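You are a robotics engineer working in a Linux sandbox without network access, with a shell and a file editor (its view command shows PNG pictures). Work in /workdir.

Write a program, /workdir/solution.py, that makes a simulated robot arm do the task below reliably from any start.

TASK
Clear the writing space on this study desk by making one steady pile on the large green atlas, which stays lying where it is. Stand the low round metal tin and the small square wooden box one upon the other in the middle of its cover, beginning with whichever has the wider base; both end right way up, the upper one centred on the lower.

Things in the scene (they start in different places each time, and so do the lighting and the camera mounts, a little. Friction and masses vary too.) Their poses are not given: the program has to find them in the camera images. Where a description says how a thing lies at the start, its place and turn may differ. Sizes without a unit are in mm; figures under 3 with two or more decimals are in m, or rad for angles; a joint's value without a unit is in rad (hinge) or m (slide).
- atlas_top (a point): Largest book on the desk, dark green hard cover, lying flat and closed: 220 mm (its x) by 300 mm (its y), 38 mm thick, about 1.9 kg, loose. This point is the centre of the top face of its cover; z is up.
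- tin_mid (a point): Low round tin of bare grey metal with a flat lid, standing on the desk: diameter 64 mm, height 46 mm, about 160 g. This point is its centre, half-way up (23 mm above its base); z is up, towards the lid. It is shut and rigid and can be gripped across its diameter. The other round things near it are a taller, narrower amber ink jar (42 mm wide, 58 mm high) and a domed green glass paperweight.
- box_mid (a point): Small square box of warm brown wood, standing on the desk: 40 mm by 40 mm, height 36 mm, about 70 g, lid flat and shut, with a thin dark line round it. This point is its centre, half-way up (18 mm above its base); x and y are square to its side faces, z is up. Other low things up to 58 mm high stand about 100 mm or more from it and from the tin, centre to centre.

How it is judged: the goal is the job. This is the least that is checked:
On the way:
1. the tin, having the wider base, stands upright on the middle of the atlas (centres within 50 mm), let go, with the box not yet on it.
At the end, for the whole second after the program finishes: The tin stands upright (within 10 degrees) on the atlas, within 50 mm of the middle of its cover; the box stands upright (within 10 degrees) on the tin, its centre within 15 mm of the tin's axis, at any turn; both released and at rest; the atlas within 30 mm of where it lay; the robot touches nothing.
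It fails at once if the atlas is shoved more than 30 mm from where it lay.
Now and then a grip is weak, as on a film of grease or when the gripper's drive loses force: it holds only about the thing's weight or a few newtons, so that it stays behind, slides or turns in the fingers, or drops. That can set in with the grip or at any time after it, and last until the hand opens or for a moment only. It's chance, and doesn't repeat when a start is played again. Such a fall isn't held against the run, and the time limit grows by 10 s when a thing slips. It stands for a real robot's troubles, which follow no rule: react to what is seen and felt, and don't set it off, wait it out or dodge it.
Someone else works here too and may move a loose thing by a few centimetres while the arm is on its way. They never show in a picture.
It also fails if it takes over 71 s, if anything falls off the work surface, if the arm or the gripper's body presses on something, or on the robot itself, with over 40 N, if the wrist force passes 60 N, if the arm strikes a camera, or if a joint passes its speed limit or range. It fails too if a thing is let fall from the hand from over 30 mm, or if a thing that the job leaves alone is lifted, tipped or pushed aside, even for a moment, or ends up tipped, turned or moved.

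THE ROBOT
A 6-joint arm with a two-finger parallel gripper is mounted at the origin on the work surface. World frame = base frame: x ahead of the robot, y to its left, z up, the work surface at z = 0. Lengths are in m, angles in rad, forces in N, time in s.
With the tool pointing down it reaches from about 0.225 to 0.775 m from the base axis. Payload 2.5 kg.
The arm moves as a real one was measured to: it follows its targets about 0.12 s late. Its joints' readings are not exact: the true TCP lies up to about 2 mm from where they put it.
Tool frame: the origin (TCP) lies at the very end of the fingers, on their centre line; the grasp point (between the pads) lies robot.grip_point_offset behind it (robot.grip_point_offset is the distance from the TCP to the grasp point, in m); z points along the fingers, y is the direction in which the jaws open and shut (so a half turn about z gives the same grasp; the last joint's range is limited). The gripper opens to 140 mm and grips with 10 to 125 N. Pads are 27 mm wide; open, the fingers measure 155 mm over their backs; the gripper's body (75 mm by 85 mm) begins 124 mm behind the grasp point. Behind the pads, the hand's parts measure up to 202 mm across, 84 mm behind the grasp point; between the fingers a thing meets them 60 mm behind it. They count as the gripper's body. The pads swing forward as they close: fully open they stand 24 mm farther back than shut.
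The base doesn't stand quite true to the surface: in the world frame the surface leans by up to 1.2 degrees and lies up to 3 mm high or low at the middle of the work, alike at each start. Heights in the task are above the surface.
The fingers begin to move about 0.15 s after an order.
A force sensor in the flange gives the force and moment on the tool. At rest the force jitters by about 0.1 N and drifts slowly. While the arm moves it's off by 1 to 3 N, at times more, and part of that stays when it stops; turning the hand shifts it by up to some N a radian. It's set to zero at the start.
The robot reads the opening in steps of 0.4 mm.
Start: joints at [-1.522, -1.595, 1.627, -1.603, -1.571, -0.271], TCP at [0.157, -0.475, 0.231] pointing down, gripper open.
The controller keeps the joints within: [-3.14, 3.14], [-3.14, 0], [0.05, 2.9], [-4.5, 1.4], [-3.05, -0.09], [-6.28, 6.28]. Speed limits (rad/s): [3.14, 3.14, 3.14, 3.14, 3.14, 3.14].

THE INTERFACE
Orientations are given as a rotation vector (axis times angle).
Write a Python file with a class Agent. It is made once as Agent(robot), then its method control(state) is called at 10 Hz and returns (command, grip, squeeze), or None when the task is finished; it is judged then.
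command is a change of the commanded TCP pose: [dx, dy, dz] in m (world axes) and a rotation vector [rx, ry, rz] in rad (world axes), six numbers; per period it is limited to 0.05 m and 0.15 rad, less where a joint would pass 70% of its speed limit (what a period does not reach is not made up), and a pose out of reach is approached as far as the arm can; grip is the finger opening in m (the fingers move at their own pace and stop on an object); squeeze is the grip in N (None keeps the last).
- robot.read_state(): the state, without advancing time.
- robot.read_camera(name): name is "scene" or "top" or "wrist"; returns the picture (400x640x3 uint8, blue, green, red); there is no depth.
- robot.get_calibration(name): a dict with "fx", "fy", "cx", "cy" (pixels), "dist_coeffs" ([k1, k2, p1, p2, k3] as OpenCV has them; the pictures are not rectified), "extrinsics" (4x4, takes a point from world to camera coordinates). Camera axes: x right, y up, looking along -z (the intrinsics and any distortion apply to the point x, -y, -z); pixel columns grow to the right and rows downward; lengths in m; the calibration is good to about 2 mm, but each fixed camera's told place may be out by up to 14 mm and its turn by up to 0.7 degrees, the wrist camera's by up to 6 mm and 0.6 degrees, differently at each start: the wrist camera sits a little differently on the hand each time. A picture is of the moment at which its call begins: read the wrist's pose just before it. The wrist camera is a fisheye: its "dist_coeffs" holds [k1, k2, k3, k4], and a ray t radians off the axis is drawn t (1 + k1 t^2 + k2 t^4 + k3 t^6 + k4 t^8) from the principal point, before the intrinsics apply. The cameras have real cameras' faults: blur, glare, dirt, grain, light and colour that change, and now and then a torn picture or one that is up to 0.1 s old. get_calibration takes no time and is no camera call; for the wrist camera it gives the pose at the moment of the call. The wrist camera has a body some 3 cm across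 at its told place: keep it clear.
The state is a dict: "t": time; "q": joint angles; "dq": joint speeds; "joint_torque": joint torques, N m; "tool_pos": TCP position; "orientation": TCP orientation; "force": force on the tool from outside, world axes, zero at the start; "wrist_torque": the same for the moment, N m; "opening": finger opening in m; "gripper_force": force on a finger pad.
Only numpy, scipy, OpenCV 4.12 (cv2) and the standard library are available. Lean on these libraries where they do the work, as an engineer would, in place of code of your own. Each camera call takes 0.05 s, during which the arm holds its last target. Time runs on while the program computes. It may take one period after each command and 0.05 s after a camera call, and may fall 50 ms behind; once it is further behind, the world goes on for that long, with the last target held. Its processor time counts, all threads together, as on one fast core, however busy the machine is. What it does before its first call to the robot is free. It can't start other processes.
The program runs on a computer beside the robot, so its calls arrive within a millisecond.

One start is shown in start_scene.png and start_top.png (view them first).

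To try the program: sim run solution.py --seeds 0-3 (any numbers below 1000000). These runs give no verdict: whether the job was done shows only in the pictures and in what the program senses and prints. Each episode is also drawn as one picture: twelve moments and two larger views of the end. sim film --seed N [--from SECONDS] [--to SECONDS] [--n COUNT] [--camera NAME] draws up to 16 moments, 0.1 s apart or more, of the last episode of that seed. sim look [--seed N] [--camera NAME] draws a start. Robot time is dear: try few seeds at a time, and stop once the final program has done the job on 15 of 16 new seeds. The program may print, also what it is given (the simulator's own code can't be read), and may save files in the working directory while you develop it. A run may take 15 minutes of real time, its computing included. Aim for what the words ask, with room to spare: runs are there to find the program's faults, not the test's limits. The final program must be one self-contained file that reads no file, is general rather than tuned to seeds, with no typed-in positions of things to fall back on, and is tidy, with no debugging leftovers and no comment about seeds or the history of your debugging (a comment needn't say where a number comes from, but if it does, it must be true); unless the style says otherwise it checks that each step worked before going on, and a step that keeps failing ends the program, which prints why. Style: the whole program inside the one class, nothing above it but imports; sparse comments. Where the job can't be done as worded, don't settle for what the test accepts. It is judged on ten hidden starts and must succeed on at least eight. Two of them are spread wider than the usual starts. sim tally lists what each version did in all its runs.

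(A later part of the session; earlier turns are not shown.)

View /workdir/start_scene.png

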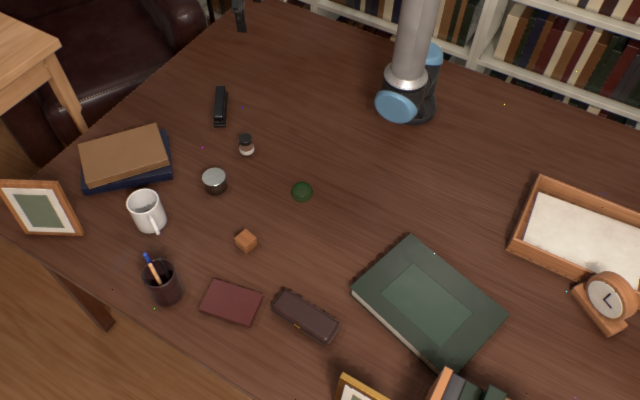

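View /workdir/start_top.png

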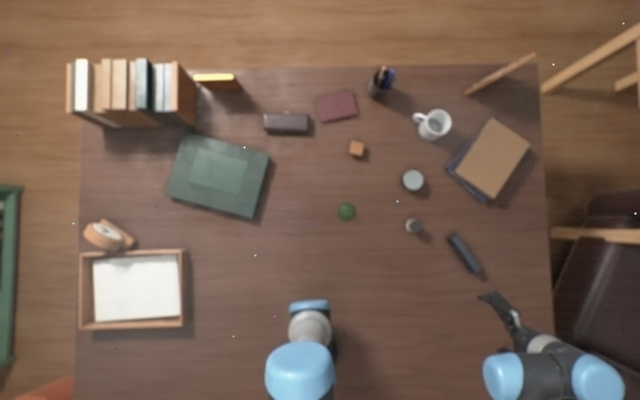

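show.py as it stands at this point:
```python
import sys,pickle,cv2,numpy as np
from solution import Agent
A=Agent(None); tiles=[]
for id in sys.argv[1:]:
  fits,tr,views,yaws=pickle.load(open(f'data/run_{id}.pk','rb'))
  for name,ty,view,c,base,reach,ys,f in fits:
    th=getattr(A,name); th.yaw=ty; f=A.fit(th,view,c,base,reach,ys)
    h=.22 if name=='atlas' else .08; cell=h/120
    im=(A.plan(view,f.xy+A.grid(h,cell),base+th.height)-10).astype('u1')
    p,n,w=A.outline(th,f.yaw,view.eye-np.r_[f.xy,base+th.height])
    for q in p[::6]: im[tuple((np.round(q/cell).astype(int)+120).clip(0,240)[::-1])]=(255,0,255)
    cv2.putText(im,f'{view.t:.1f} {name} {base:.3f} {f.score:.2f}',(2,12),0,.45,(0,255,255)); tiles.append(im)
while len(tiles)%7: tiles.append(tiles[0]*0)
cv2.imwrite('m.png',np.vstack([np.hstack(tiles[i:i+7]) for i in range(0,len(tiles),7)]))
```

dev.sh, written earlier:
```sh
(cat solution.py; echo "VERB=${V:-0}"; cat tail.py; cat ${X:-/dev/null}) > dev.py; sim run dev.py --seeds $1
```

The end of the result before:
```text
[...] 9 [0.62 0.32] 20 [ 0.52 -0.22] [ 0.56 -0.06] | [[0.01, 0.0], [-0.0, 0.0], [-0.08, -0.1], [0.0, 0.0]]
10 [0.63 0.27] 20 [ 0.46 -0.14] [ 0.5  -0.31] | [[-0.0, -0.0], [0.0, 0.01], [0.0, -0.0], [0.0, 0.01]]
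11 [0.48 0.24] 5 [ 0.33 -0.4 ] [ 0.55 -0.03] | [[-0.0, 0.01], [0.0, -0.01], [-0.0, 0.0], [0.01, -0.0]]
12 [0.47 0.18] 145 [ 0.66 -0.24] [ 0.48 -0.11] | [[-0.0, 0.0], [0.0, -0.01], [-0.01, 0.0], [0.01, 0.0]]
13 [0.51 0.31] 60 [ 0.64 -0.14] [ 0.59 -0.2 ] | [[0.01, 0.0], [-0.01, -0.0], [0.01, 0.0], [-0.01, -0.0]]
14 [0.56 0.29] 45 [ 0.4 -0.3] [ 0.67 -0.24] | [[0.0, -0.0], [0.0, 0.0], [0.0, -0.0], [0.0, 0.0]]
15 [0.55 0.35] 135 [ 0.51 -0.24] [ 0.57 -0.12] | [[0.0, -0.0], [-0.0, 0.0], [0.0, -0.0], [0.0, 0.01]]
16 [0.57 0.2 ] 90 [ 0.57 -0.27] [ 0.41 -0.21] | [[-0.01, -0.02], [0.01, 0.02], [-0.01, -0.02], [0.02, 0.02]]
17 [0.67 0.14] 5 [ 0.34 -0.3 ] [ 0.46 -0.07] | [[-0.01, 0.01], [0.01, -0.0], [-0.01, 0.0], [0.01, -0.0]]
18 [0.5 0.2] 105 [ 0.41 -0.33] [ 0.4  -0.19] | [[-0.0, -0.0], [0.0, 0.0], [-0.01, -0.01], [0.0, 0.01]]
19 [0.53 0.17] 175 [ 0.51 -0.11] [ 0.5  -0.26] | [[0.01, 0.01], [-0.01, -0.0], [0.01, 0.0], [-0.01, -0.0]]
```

```bash
cd /workdir; sim run solution.py --seeds 100-107
```

```text
seed 100: ran (35.57 s, 0.42 s of it while the program computed)
  peaks (forces smoothed over 0.04 s; joint_speed as a share of its limit): {'wrist_N': 12.05, 'joint_speed': 0.43}
  printed:
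     19.1 s  tin is on the atlas, 2 mm off centre
     33.9 s  box is on the tin, 2 mm off centre
     33.9 s  the pile stands
seed 101: ran (35.1 s, 0.35 s of it while the program computed)
  peaks (forces smoothed over 0.04 s; joint_speed as a share of its limit): {'wrist_N': 12.79, 'joint_speed': 0.44}
  printed:
     19.3 s  tin is on the atlas, 3 mm off centre
     33.5 s  box is on the tin, 1 mm off centre
     33.5 s  the pile stands
seed 102: ran (35.34 s, 0.29 s of it while the program computed)
  peaks (forces smoothed over 0.04 s; joint_speed as a share of its limit): {'wrist_N': 12.36, 'joint_speed': 0.45}; upsets: ['tin was moved 26 mm at 2.0 s']
  printed:
     19.7 s  tin is on the atlas, 3 mm off centre
     33.8 s  box is on the tin, 0 mm off centre
     33.8 s  the pile stands
seed 103: ran (36.08 s, 0.43 s of it while the program computed)
  peaks (forces smoothed over 0.04 s; joint_speed as a share of its limit): {'wrist_N': 13.48, 'joint_speed': 0.46}; upsets: ['tin was moved 18 mm at 1.9 s']
  printed:
     19.9 s  tin is on the atlas, 1 mm off centre
     34.4 s  box is on the tin, 2 mm off centre
     34.4 s  the pile stands
seed 104: ran (35.94 s, 0.39 s of it while the program computed)
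  peaks (forces smoothed over 0.04 s; joint_speed as a share of its limit): {'wrist_N': 13.2, 'joint_speed': 0.46}
  printed:
     17.7 s  tin is on the atlas, 1 mm off centre
     34.3 s  box is on the tin, 1 mm off centre
     34.3 s  the pile stands
seed 105: ran (36.25 s, 0.4 s of it while the program computed)
  peaks (forces smoothed over 0.04 s; joint_speed as a share of its limit): {'wrist_N': 11.95, 'joint_speed': 0.43}; upsets: ['tin was moved 29 mm at 2.0 s']
  printed:
     18.5 s  tin is on the atlas, 1 mm off centre
     34.6 s  box is on the tin, 1 mm off centre
     34.6 s  the pile stands
seed 106: ran (35.37 s, 0.42 s of it while the program computed)
  peaks (forces smoothed over 0.04 s; joint_speed as a share of its limit): {'wrist_N': 12.76, 'joint_speed': 0.43}
  printed:
     18.8 s  tin is on the atlas, 1 mm off centre
     33.7 s  box is on the tin, 2 mm off centre
     33.7 s  the pile stands
seed 107: ran (32.92 s, 0.37 s of it while the program computed)
  peaks (forces smoothed over 0.04 s; joint_speed as a share of its limit): {'wrist_N': 12.96, 'joint_speed': 0.44}
  printed:
     17.9 s  tin is on the atlas, 2 mm off centre
     31.4 s  box is on the tin, 1 mm off centre
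     31.4 s  the pile stands
seed 100 drawn, picture: /workdir/pics/film_42_100.png
seed 101 drawn, picture: /workdir/pics/film_42_101.png
seed 102 drawn, picture: /workdir/pics/film_42_102.png
seed 103 drawn, picture: /workdir/pics/film_42_103.png
seed 104 drawn, picture: /workdir/pics/film_42_104.png
seed 105 drawn, picture: /workdir/pics/film_42_105.png
seed 106 drawn, picture: /workdir/pics/film_42_106.png
seed 107 drawn, picture: /workdir/pics/film_42_107.png
8 run
```

```bash
cd /workdir; sim run solution.py --seeds 108-115; cat > ends.py <<'E'
import cv2,numpy as np,glob,sys
T=[]
for s in range(int(sys.argv[1]),int(sys.argv[2])):
    im=cv2.imread(sorted(glob.glob(f'pics/film_*_{s}.png'))[-1])
    T.append(cv2.putText(np.hstack([im[:225,:300],im[450:675,900:],im[770:995,190:415]]),str(s),(5,215),0,.7,(0,255,255),2))
cv2.imwrite('m.png',np.vstack([np.hstack(T[i:i+2]) for i in range(0,len(T),2)]))
E
python3 ends.py 100 116
```

View /workdir/m.png

```text
seed 108: ran (32.55 s, 0.3 s of it while the program computed)
  peaks (forces smoothed over 0.04 s; joint_speed as a share of its limit): {'wrist_N': 14.76, 'joint_speed': 0.43}; upsets: ['tin was moved 27 mm at 1.8 s']
  printed:
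     17.5 s  tin is on the atlas, 1 mm off centre
     31.0 s  box is on the tin, 1 mm off centre
     31.0 s  the pile stands
seed 109: ran (34.86 s, 0.41 s of it while the program computed)
  peaks (forces smoothed over 0.04 s; joint_speed as a share of its limit): {'wrist_N': 11.7, 'joint_speed': 0.44}
  printed:
     18.3 s  tin is on the atlas, 1 mm off centre
     33.2 s  box is on the tin, 1 mm off centre
     33.2 s  the pile stands
seed 110: ran (32.42 s, 0.47 s of it while the program computed)
  peaks (forces smoothed over 0.04 s; joint_speed as a share of its limit): {'wrist_N': 12.79, 'joint_speed': 0.43}
  printed:
     17.8 s  tin is on the atlas, 1 mm off centre
     30.8 s  box is on the tin, 1 mm off centre
     30.8 s  the pile stands
seed 111: ran (35.73 s, 0.38 s of it while the program computed)
  peaks (forces smoothed over 0.04 s; joint_speed as a share of its limit): {'wrist_N': 13.73, 'joint_speed': 0.45}
  printed:
     18.9 s  tin is on the atlas, 1 mm off centre
     34.1 s  box is on the tin, 1 mm off centre
     34.1 s  the pile stands
seed 112: ran (35.11 s, 0.36 s of it while the program computed)
  peaks (forces smoothed over 0.04 s; joint_speed as a share of its limit): {'wrist_N': 10.5, 'joint_speed': 0.43}
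  printed:
     18.9 s  tin is on the atlas, 1 mm off centre
     33.5 s  box is on the tin, 1 mm off centre
     33.5 s  the pile stands
seed 113: ran (32.72 s, 0.38 s of it while the program computed)
  peaks (forces smoothed over 0.04 s; joint_speed as a share of its limit): {'wrist_N': 10.03, 'joint_speed': 0.44}
  printed:
     19.1 s  tin is on the atlas, 2 mm off centre
     31.1 s  box is on the tin, 1 mm off centre
     31.1 s  the pile stands
seed 114: ran (33.56 s, 0.41 s of it while the program computed)
  peaks (forces smoothed over 0.04 s; joint_speed as a share of its limit): {'wrist_N': 14.76, 'joint_speed': 0.58}
  printed:
     18.5 s  tin is on the atlas, 1 mm off centre
     32.0 s  box is on the tin, 1 mm off centre
     32.0 s  the pile stands
seed 115: ran (35.18 s, 0.42 s of it while the program computed)
  peaks (forces smoothed over 0.04 s; joint_speed as a share of its limit): {'wrist_N': 10.3, 'joint_speed': 0.43}
  printed:
     17.7 s  tin is on the atlas, 1 mm off centre
     33.5 s  box is on the tin, 1 mm off centre
     33.5 s  the pile stands
seed 108 drawn, picture: /workdir/pics/film_50_108.png
seed 109 drawn, picture: /workdir/pics/film_50_109.png
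seed 110 drawn, picture: /workdir/pics/film_50_110.png
seed 111 drawn, picture: /workdir/pics/film_50_111.png
seed 112 drawn, picture: /workdir/pics/film_50_112.png
seed 113 drawn, picture: /workdir/pics/film_50_113.png
seed 114 drawn, picture: /workdir/pics/film_50_114.png
seed 115 drawn, picture: /workdir/pics/film_50_115.png
8 run
```

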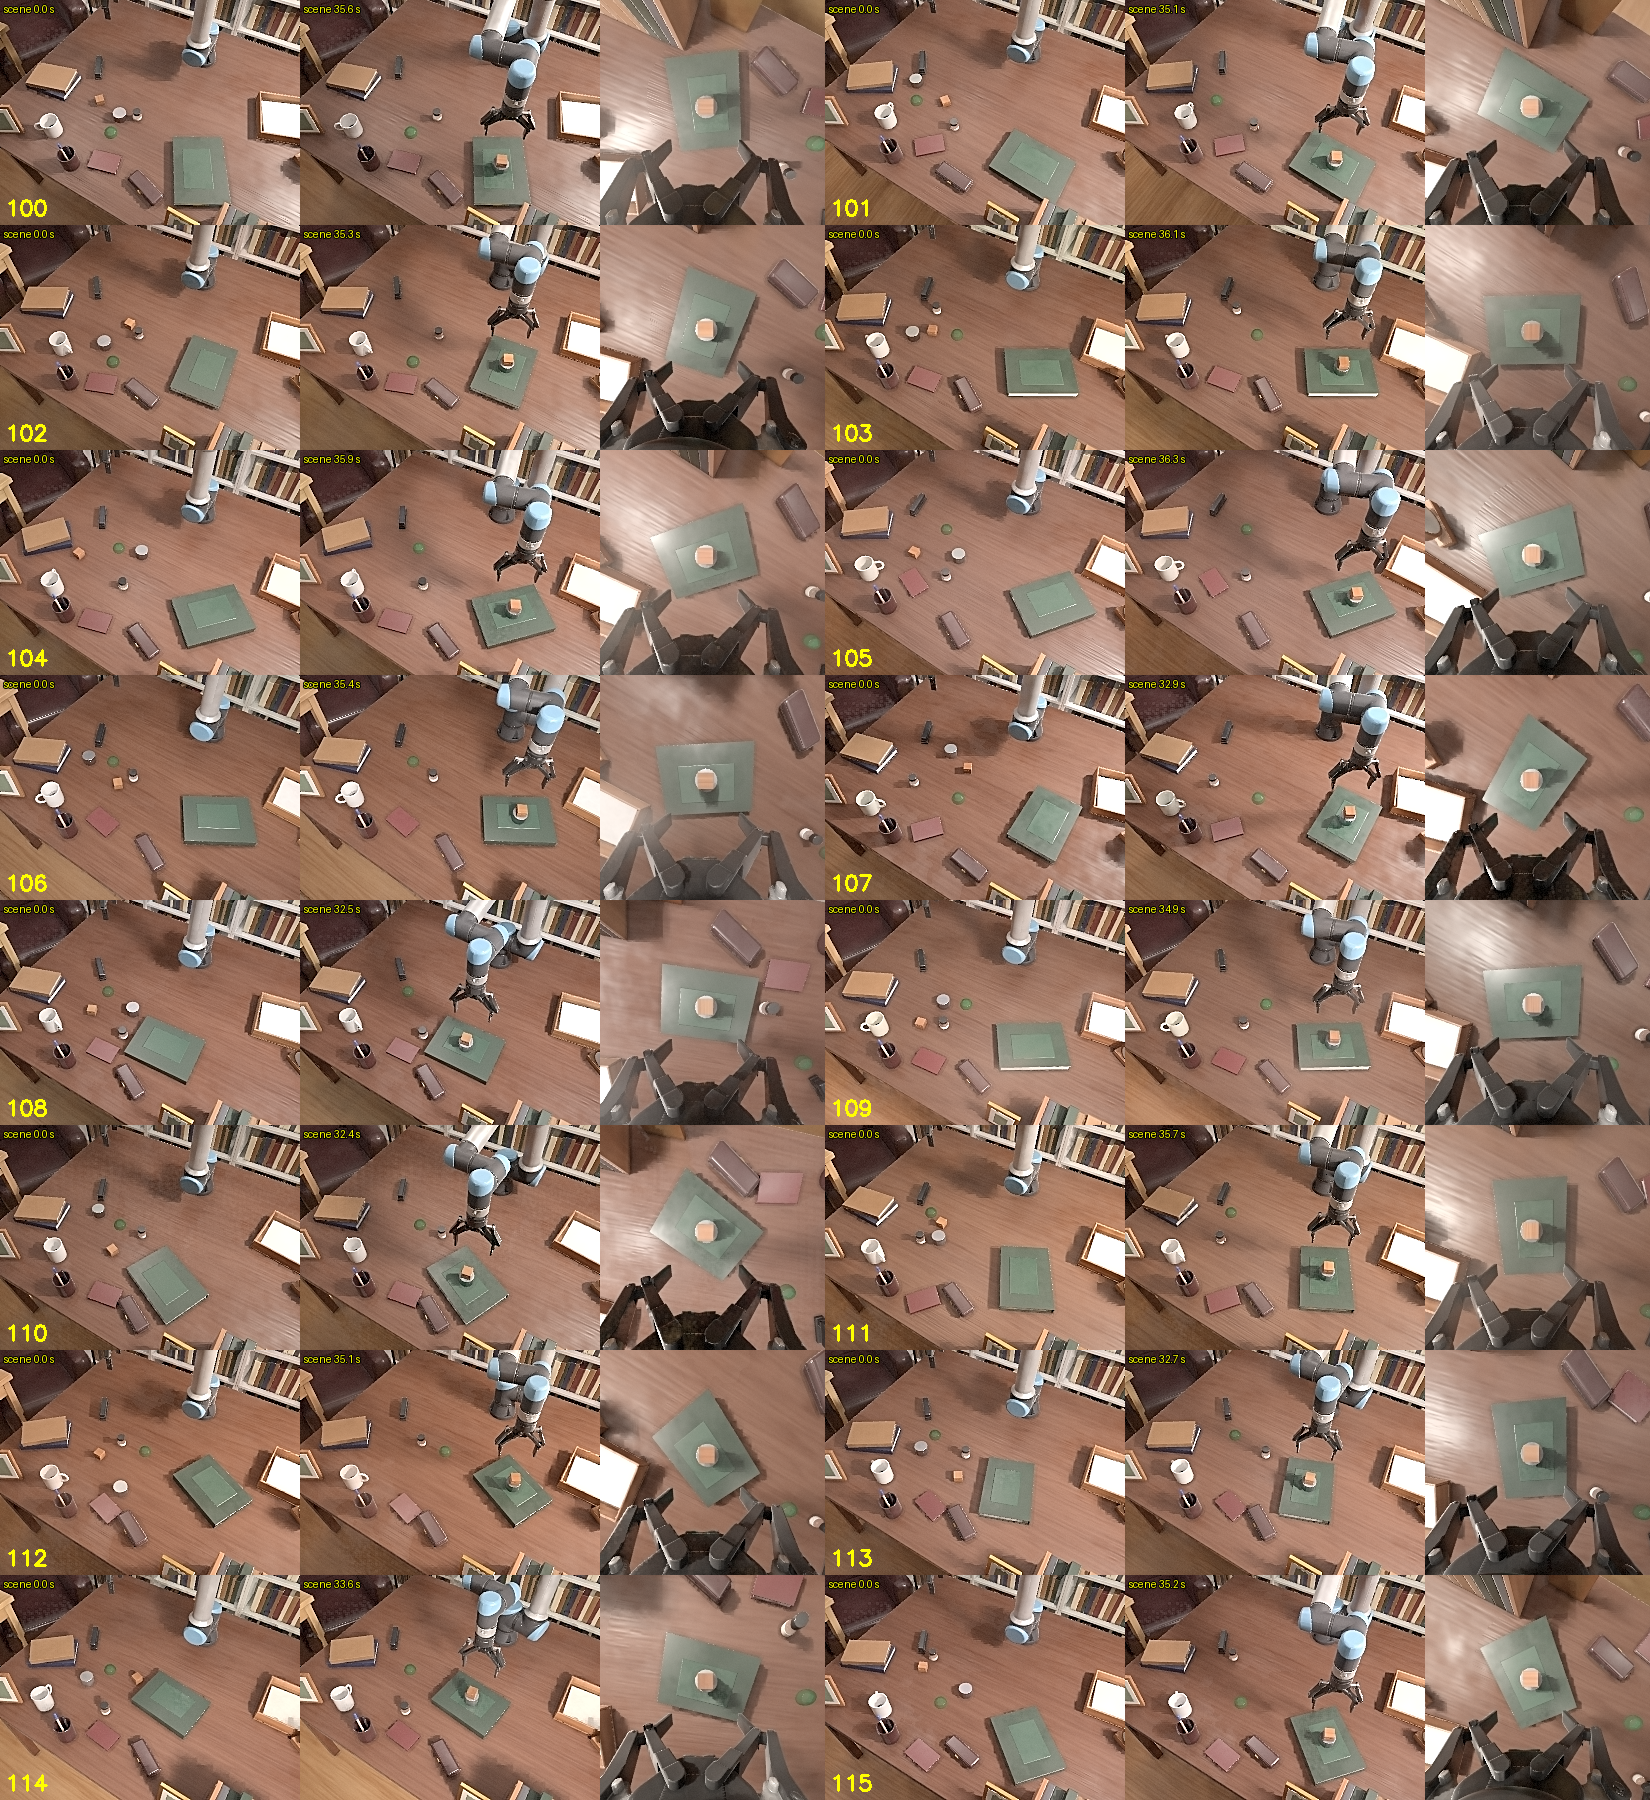

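```bash
cd /workdir; cat drop.py > x.py; cat >> x.py <<'E'
    def find(s,thing):
        if thing is s.box and thing.fell and not getattr(s,'once',0):
            s.once=1; thing.xy=np.array([.35,-.05]) if np.linalg.norm(thing.xy-[.35,-.05])>.15 else np.array([.6,-.15])
        return (yield from super().find(thing))
E
X=x.py sh dev.sh 21; sim tally; sed -n 1,200p solution.py; python3 -m pyflakes solution.py 2>&1 | head -3; awk 'length>115' solution.py
```

```text
seed 21: ran (58.01 s, 0.26 s of it while the program computed)
  peaks (forces smoothed over 0.04 s; joint_speed as a share of its limit): {'wrist_N': 12.63, 'joint_speed': 0.44}
  printed:
       inject tin 11.4
     12.1 s  tin slipped out of the fingers
     13.5 s  tin is not where expected; searching
          touch from 0.0563 at [0.4577 0.2509 0.0445] f [-3.9 -0.2 11.7]
     33.1 s  tin is on the atlas, 3 mm off centre
     35.8 s  box is not where expected; searching
       inject box 46.6
     47.3 s  box slipped out of the fingers
     49.5 s  box is not where expected; searching
    Giving up: the box has fallen on its side
    id 20ea0a shift [-1.7  1.  -5.6]
seed 21 drawn, picture: /workdir/pics/film_51_21.png
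1 run
version 1, probe.py: 1 runs, on seeds 1; peak wrist force 1 N, highest fall 0 mm, largest shift of a thing to be left alone 0 mm
version 2, snap.py: 20 runs, on seeds 0-19; peak wrist force 0 N, highest fall 0 mm, largest shift of a thing to be left alone 0 mm
version 3, dev.py: 1 runs, on seeds 1; peak wrist force 31 N, highest fall 0 mm, largest shift of a thing to be left alone 0 mm
version 4, dev.py: 6 runs, on seeds 8-13; peak wrist force 16 N, highest fall 0 mm, largest shift of a thing to be left alone 0 mm
version 5, dev.py: 3 runs, on seeds 20-22; peak wrist force 15 N, highest fall 80 mm, largest shift of a thing to be left alone 8 mm
version 6, dev.py: 1 runs, on seeds 30; peak wrist force 16 N, highest fall 9 mm, largest shift of a thing to be left alone 0 mm
version 7, dev.py: 1 runs, on seeds 31; peak wrist force 14 N, highest fall 35 mm, largest shift of a thing to be left alone 0 mm
version 8, dev.py: 1 runs, on seeds 32; peak wrist force 4 N, highest fall 28 mm, largest shift of a thing to be left alone 0 mm
version 9, solution.py as it stands: 16 runs, on seeds 100-115; peak wrist force 15 N, highest fall 0 mm, largest shift of a thing to be left alone 0 mm
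version 10, dev.py: 1 runs, on seeds 21; peak wrist force 13 N, highest fall 99 mm, largest shift of a thing to be left alone 94 mm
from types import SimpleNamespace

import cv2
import numpy as np
from scipy.spatial.transform import Rotation


class Agent:
    """Stacks the tin on the atlas and the box on the tin.

    The fixed cameras find things roughly and the wrist camera measures them. The job is a
    generator that yields one command per period. The hand always points down; its yaw is the
    heading of the tool's x axis, the side on which the wrist camera sits.
    """

    PERIOD = 0.1
    REACH = (0.24, 0.775)
    FULL_OPEN = 0.14
    JAW_SLACK = 0.032
    SQUEEZE = 20.0
    GRASP_HEIGHT = 0.011
    CLUTTER_HEIGHT = 0.058
    HOVER = 0.11
    CAMERA_LEAD = 0.078
    GOOD_FIT = 0.45
    TRIES = 5

    class Failed(Exception):
        pass

    def __init__(self, robot):
        cv2.setNumThreads(1)
        self.robot = robot
        self.atlas = self.thing("atlas", 0.220, 0.300, 0.038)
        self.tin = self.thing("tin", 0.064, 0.064, 0.046)
        self.box = self.thing("box", 0.040, 0.040, 0.036)
        self.grip = self.FULL_OPEN
        self.camera_shift = None
        self.job = self.run()

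    @staticmethod
    def thing(name, width, length, height):
        return SimpleNamespace(name=name, width=width, length=length, height=height,
                               xy=None, yaw=0.0, base=0.0, fell=False)

    def control(self, state):
        self.state = state
        try:
            return next(self.job, None)
        except self.Failed as why:
            print(f"Giving up: {why}")
            return None

    def say(self, text):
        print(f"{self.state['t']:5.1f} s  {text}")

    # The job

    def run(self):
        self.pos, self.yaw = self.hand_pose()
        self.home = self.pos.copy(), self.yaw
        views = self.fixed_views()
        self.spot_atlas(views)
        for thing in (self.tin, self.box):
            thing.xy = self.spot(thing, views)[0]
        yield from self.stack(self.tin, self.atlas, 0.012)
        yield from self.stack(self.box, self.tin, 0.006)
        self.say("the pile stands")
        for thing in (self.tin, self.box):
            if thing.fell:
                self.say(f"the {thing.name} fell on the way; its lid cannot be told from its base by sight")

    def stack(self, thing, support, tolerance):
        for attempt in range(self.TRIES + 1):
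            view = yield from self.find(thing)
            if thing.base == self.top(support):
                self.measure(support, view, 0.03)
                error = np.linalg.norm(thing.xy - support.xy)
                self.say(f"{thing.name} is on the {support.name}, {error * 1000:.0f} mm off centre")
                if error < tolerance * (1 + attempt / self.TRIES):
                    return
            elif thing is self.box and thing.fell and self.box_on_side(view):
                raise self.Failed("the box has fallen on its side")
            if attempt < self.TRIES and (yield from self.pick(thing, view)):
                if not (yield from self.place(thing, support)):
                    thing.fell = True
                    self.say(f"{thing.name} slipped out of the fingers")
        raise self.Failed(f"the {thing.name} is not on the {support.name} after {self.TRIES} tries")

    def find(self, thing):
        """Measures the thing from straight above, searching the desk anew if it is not there."""
        view = yield from self.inspect(thing, thing.xy)
        if view:
            return view
        self.say(f"{thing.name} is not where expected; searching")
        yield from self.rise(self.home[0][2])
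        yield from self.move(self.home[0][:2], self.home[0][2], self.home[1])
        for xy in self.spot(thing, self.fixed_views()):
            yield from self.rise(self.home[0][2])
            yield from self.camera_over(xy, self.home[0][2])
            if self.search(thing, self.wrist_view(), xy):
                view = yield from self.inspect(thing, thing.xy)
                if view:
                    return view
        raise self.Failed(f"cannot find the {thing.name} standing upright")

    def inspect(self, thing, xy):
        height = max(self.HOVER, self.top(self.tin) + 0.03, self.top(self.box) + 0.03)
        yield from self.rise(height)
        self.grip = self.FULL_OPEN
        yield from self.camera_over(xy, height)
        for _ in range(2):
            view = self.wrist_view()
            found = self.search(thing, view, xy)
            if found and np.linalg.norm(thing.xy - xy) > 0.035:
                yield from self.camera_over(thing.xy, height)
                view = self.wrist_view()
                found = self.search(thing, view, thing.xy)
            if found:
                return view
            yield from self.hold(1)
        return None

    def pick(self, thing, view):
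        yaw = self.clearest_yaw(thing, view)
        self.grip = thing.width + self.JAW_SLACK
        if self.camera_shift is None:
            yield from self.calibrate(thing, view, yaw)
        seen = thing.xy.copy()
        yield from self.move(seen, self.pos[2], yaw, settle=False)
        yield from self.move(seen, self.top(thing) + 0.012)
        if not self.measure(thing, self.wrist_view(), 0.06) or np.linalg.norm(thing.xy - seen) > 0.012:
            self.say(f"{thing.name} has moved; looking again")
            return False
        yield from self.move(thing.xy, self.pos[2], settle=False)
        if not (yield from self.descend(thing.base + self.GRASP_HEIGHT)):
            self.say(f"the fingers met something beside the {thing.name}")
            return False
        yield from self.set_grip(0.0)
        if abs(self.state["opening"] - thing.width) > 0.0035:
            self.say(f"bad grip on the {thing.name}: {self.state['opening'] * 1000:.0f} mm")
            yield from self.set_grip(thing.width + self.JAW_SLACK)
            return False
        return True

    def place(self, thing, support):
        # High enough even if the thing slides down to the fingertips.
        height = max(self.CLUTTER_HEIGHT, self.top(support)) + thing.height + 0.008
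        yield from self.move(self.pos[:2], height, carrying=thing, settle=False)
        yield from self.camera_over(support.xy, height, carrying=thing)
        if self.lost(thing):
            return False
        for _ in range(3):
            view = self.wrist_view()
            if self.measure(support, view, 0.07):
                break
            yield from self.hold(1)
        else:
            self.say(f"no clear view of the {support.name}; going by its last place")
        slide, rest = self.slide_in_hand(thing, view), self.state["force"][2]
        yield from self.move(support.xy, height, carrying=thing, settle=False)
        level = self.top(support) + self.GRASP_HEIGHT
        yield from self.move(support.xy, min(height, level + 0.006 + slide), speed=0.12, carrying=thing)
        if self.lost(thing):
            return False
        yield from self.touch_down(self.top(support) - 0.004, rest)
        yield from self.set_grip(thing.width + self.JAW_SLACK)
        thing.xy, thing.base = self.pos[:2].copy(), self.top(support)
        return True

    def lost(self, thing):
        return self.state["opening"] < 0.5 * thing.width

    def slide_in_hand(self, thing, view):
        """How much lower than at the grip the thing may hang, going by where its lid appears."""
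        base = self.pos[2] - self.GRASP_HEIGHT
        fit = self.fit(thing, view, self.pos[:2], base, 0.025, np.array([self.yaw]))
        most = thing.height - self.GRASP_HEIGHT
        if fit.score < 0.3:
            return most
        depth = view.eye[2] - base - thing.height
        return min(most, np.linalg.norm(fit.xy - self.pos[:2]) * depth / self.CAMERA_LEAD)

    def calibrate(self, thing, view, yaw):
        """Finds the wrist camera's mounting error from how a still thing seems to move as the hand turns."""
        centre = thing.xy.copy()
        sweep = np.copysign(1.7, self.yaw - yaw)
        rows, seen = [], []
        for step in (None, 1.0, 0.5, 0.0):
            if step is not None:
                yield from self.move(centre, self.pos[2], yaw + step * sweep)
                view = self.wrist_view()
            fit = self.fit(thing, view, centre, thing.base, 0.03)
            slope = (fit.xy - view.eye[:2]) / (view.eye[2] - self.top(thing))
            rows.append(np.c_[np.eye(2), -self.turn(view.yaw), -slope])
            seen.append(fit.xy)
        rows, seen = np.vstack(rows), np.hstack(seen)
        solution = np.linalg.lstsq(rows, seen, rcond=None)[0]
        if np.abs(rows @ solution - seen).max() < 0.002 and np.linalg.norm(solution[2:4]) < 0.014:
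            thing.xy, self.camera_shift = solution[:2], solution[2:]
```

```bash
cd /workdir; sim film --seed 21 --from 11.2 --to 13.4 --n 12; sim film --seed 21 --from 46.4 --to 48.2 --n 12; ls -t pics | head -3; python3 show.py 20ea0a
```

View /workdir/pics/film_51_21.png

View /workdir/m.png

```text
picture: /workdir/pics/part_2_21.png
picture: /workdir/pics/part_3_21.png
part_3_21.png
part_2_21.png
film_51_21.png
```

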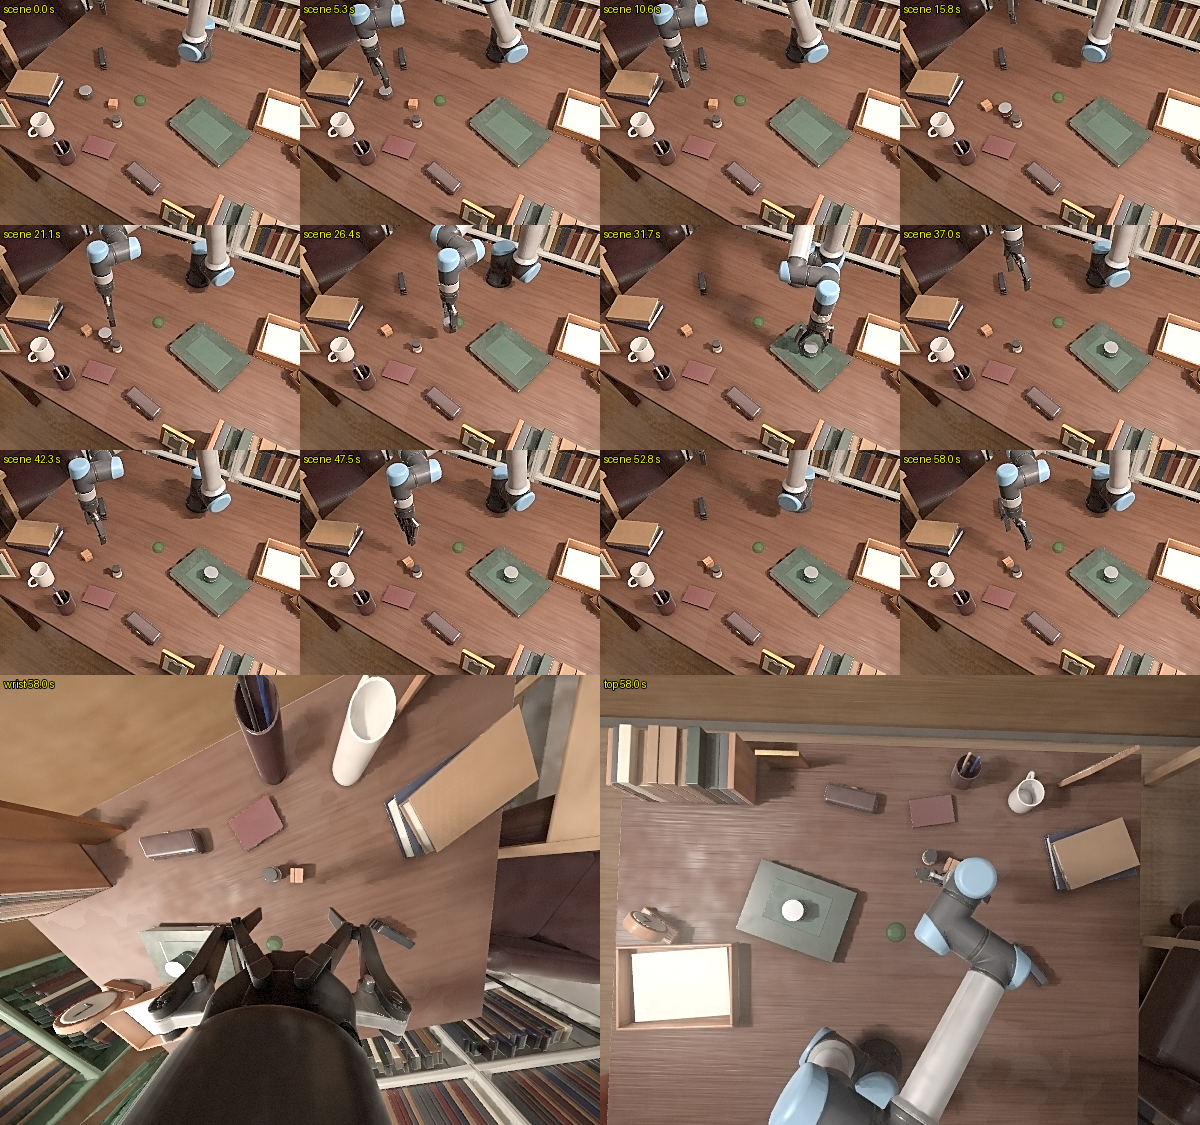

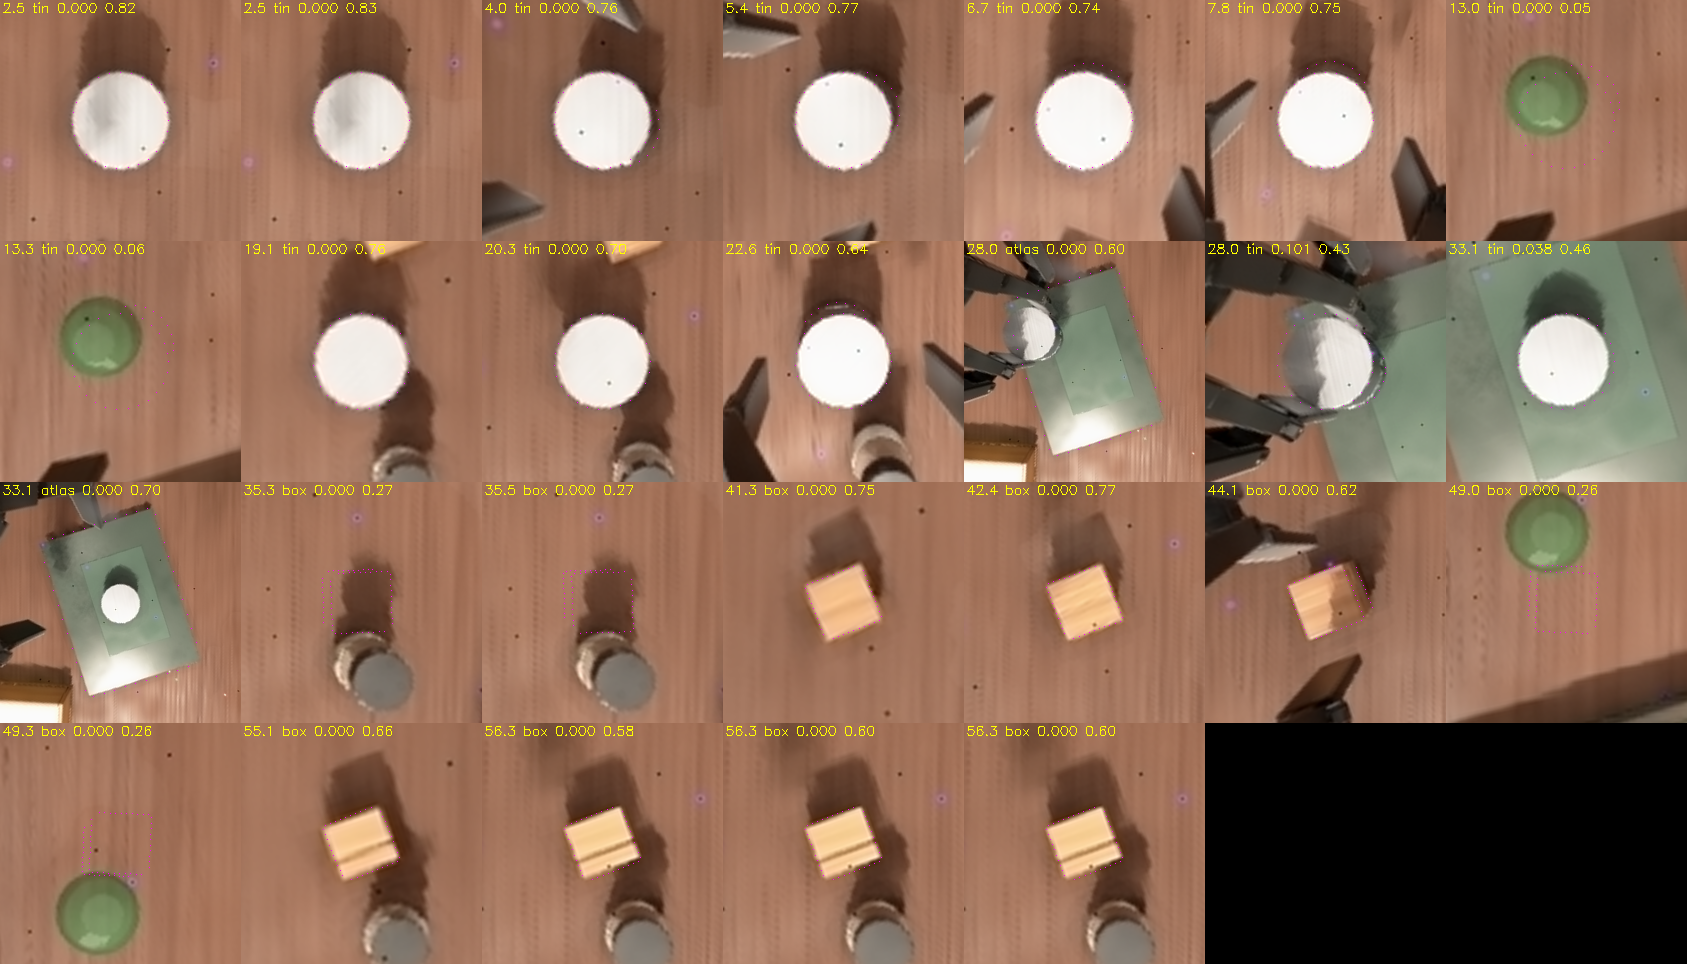

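```bash
cd /workdir; python3 -c "
import cv2,numpy as np
o=[]
for n in(2,3):
  im=cv2.imread(f'pics/part_{n}_21.png')
  T=[cv2.resize(im[r*225+50:r*225+140,c*300+70:c*300+180],None,fx=2.8,fy=2.8,interpolation=cv2.INTER_CUBIC) for r in range(3) for c in range(4)]
  o+=[np.hstack(T[:6]),np.hstack(T[6:])]
cv2.imwrite('m.png',np.vstack(o))"; sim tally | grep "as it stands"
```

View /workdir/m.png

```text
version 9, solution.py as it stands: 16 runs, on seeds 100-115; peak wrist force 15 N, highest fall 0 mm, largest shift of a thing to be left alone 0 mm
```

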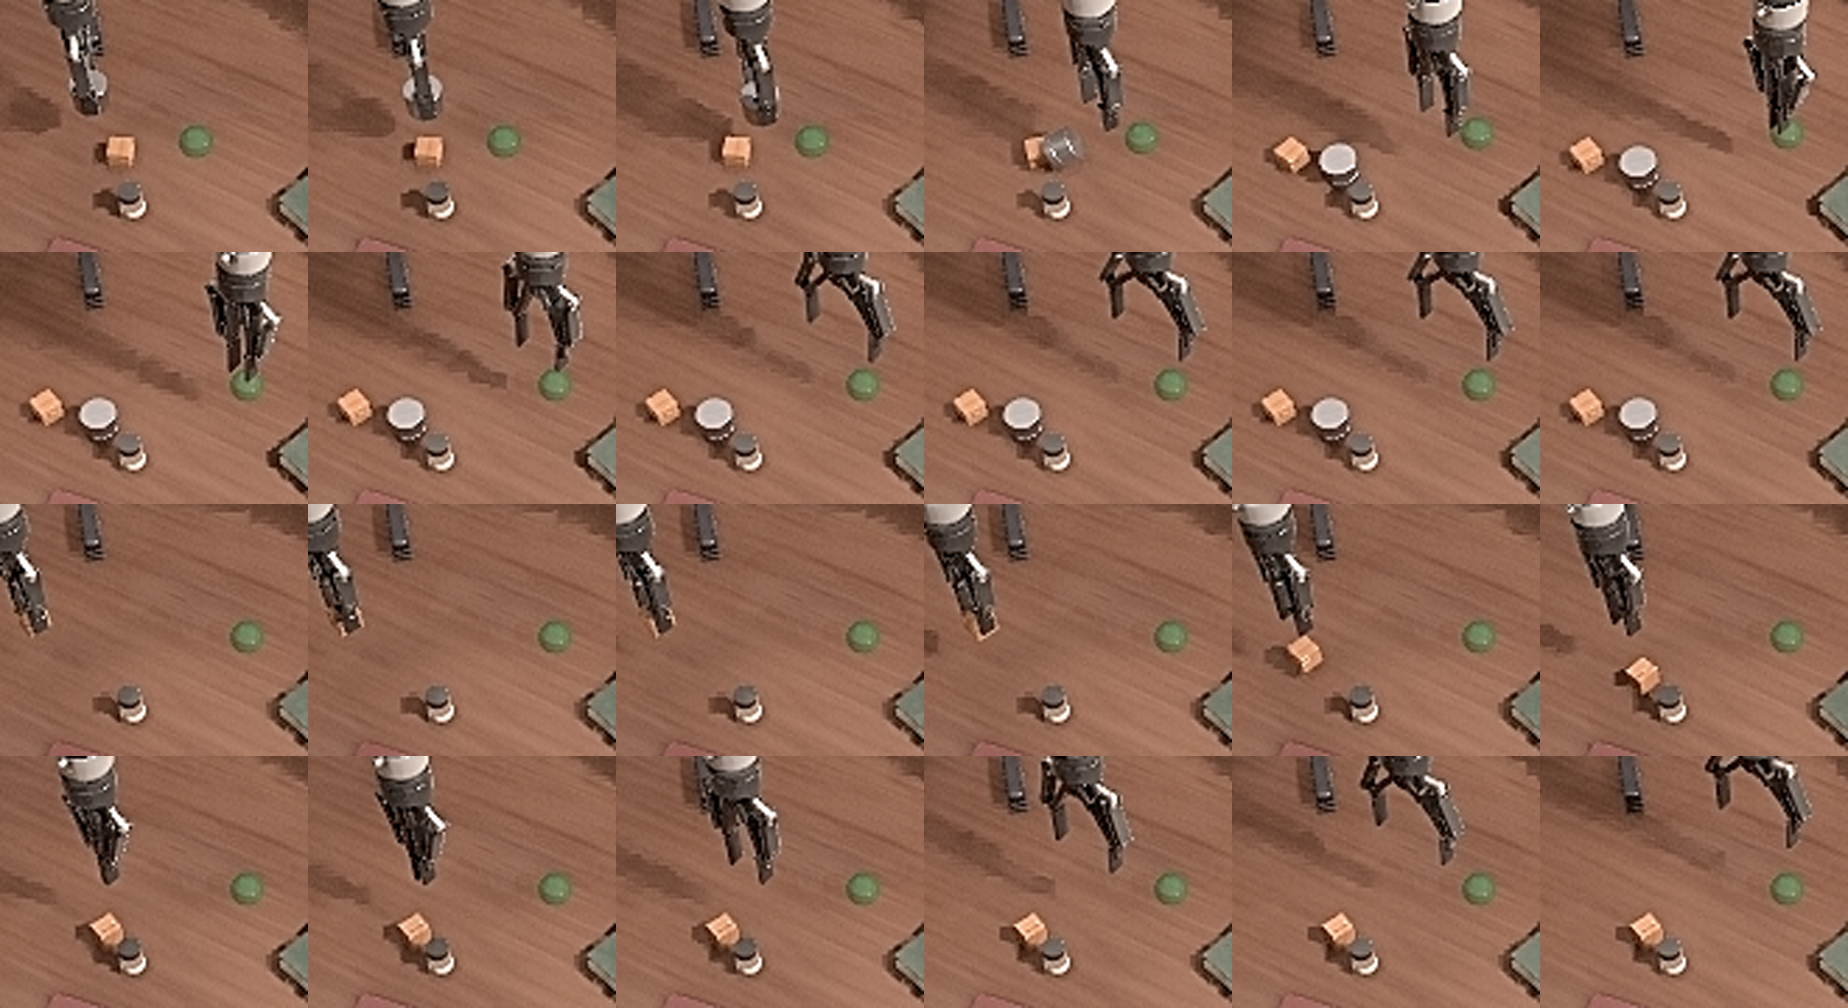

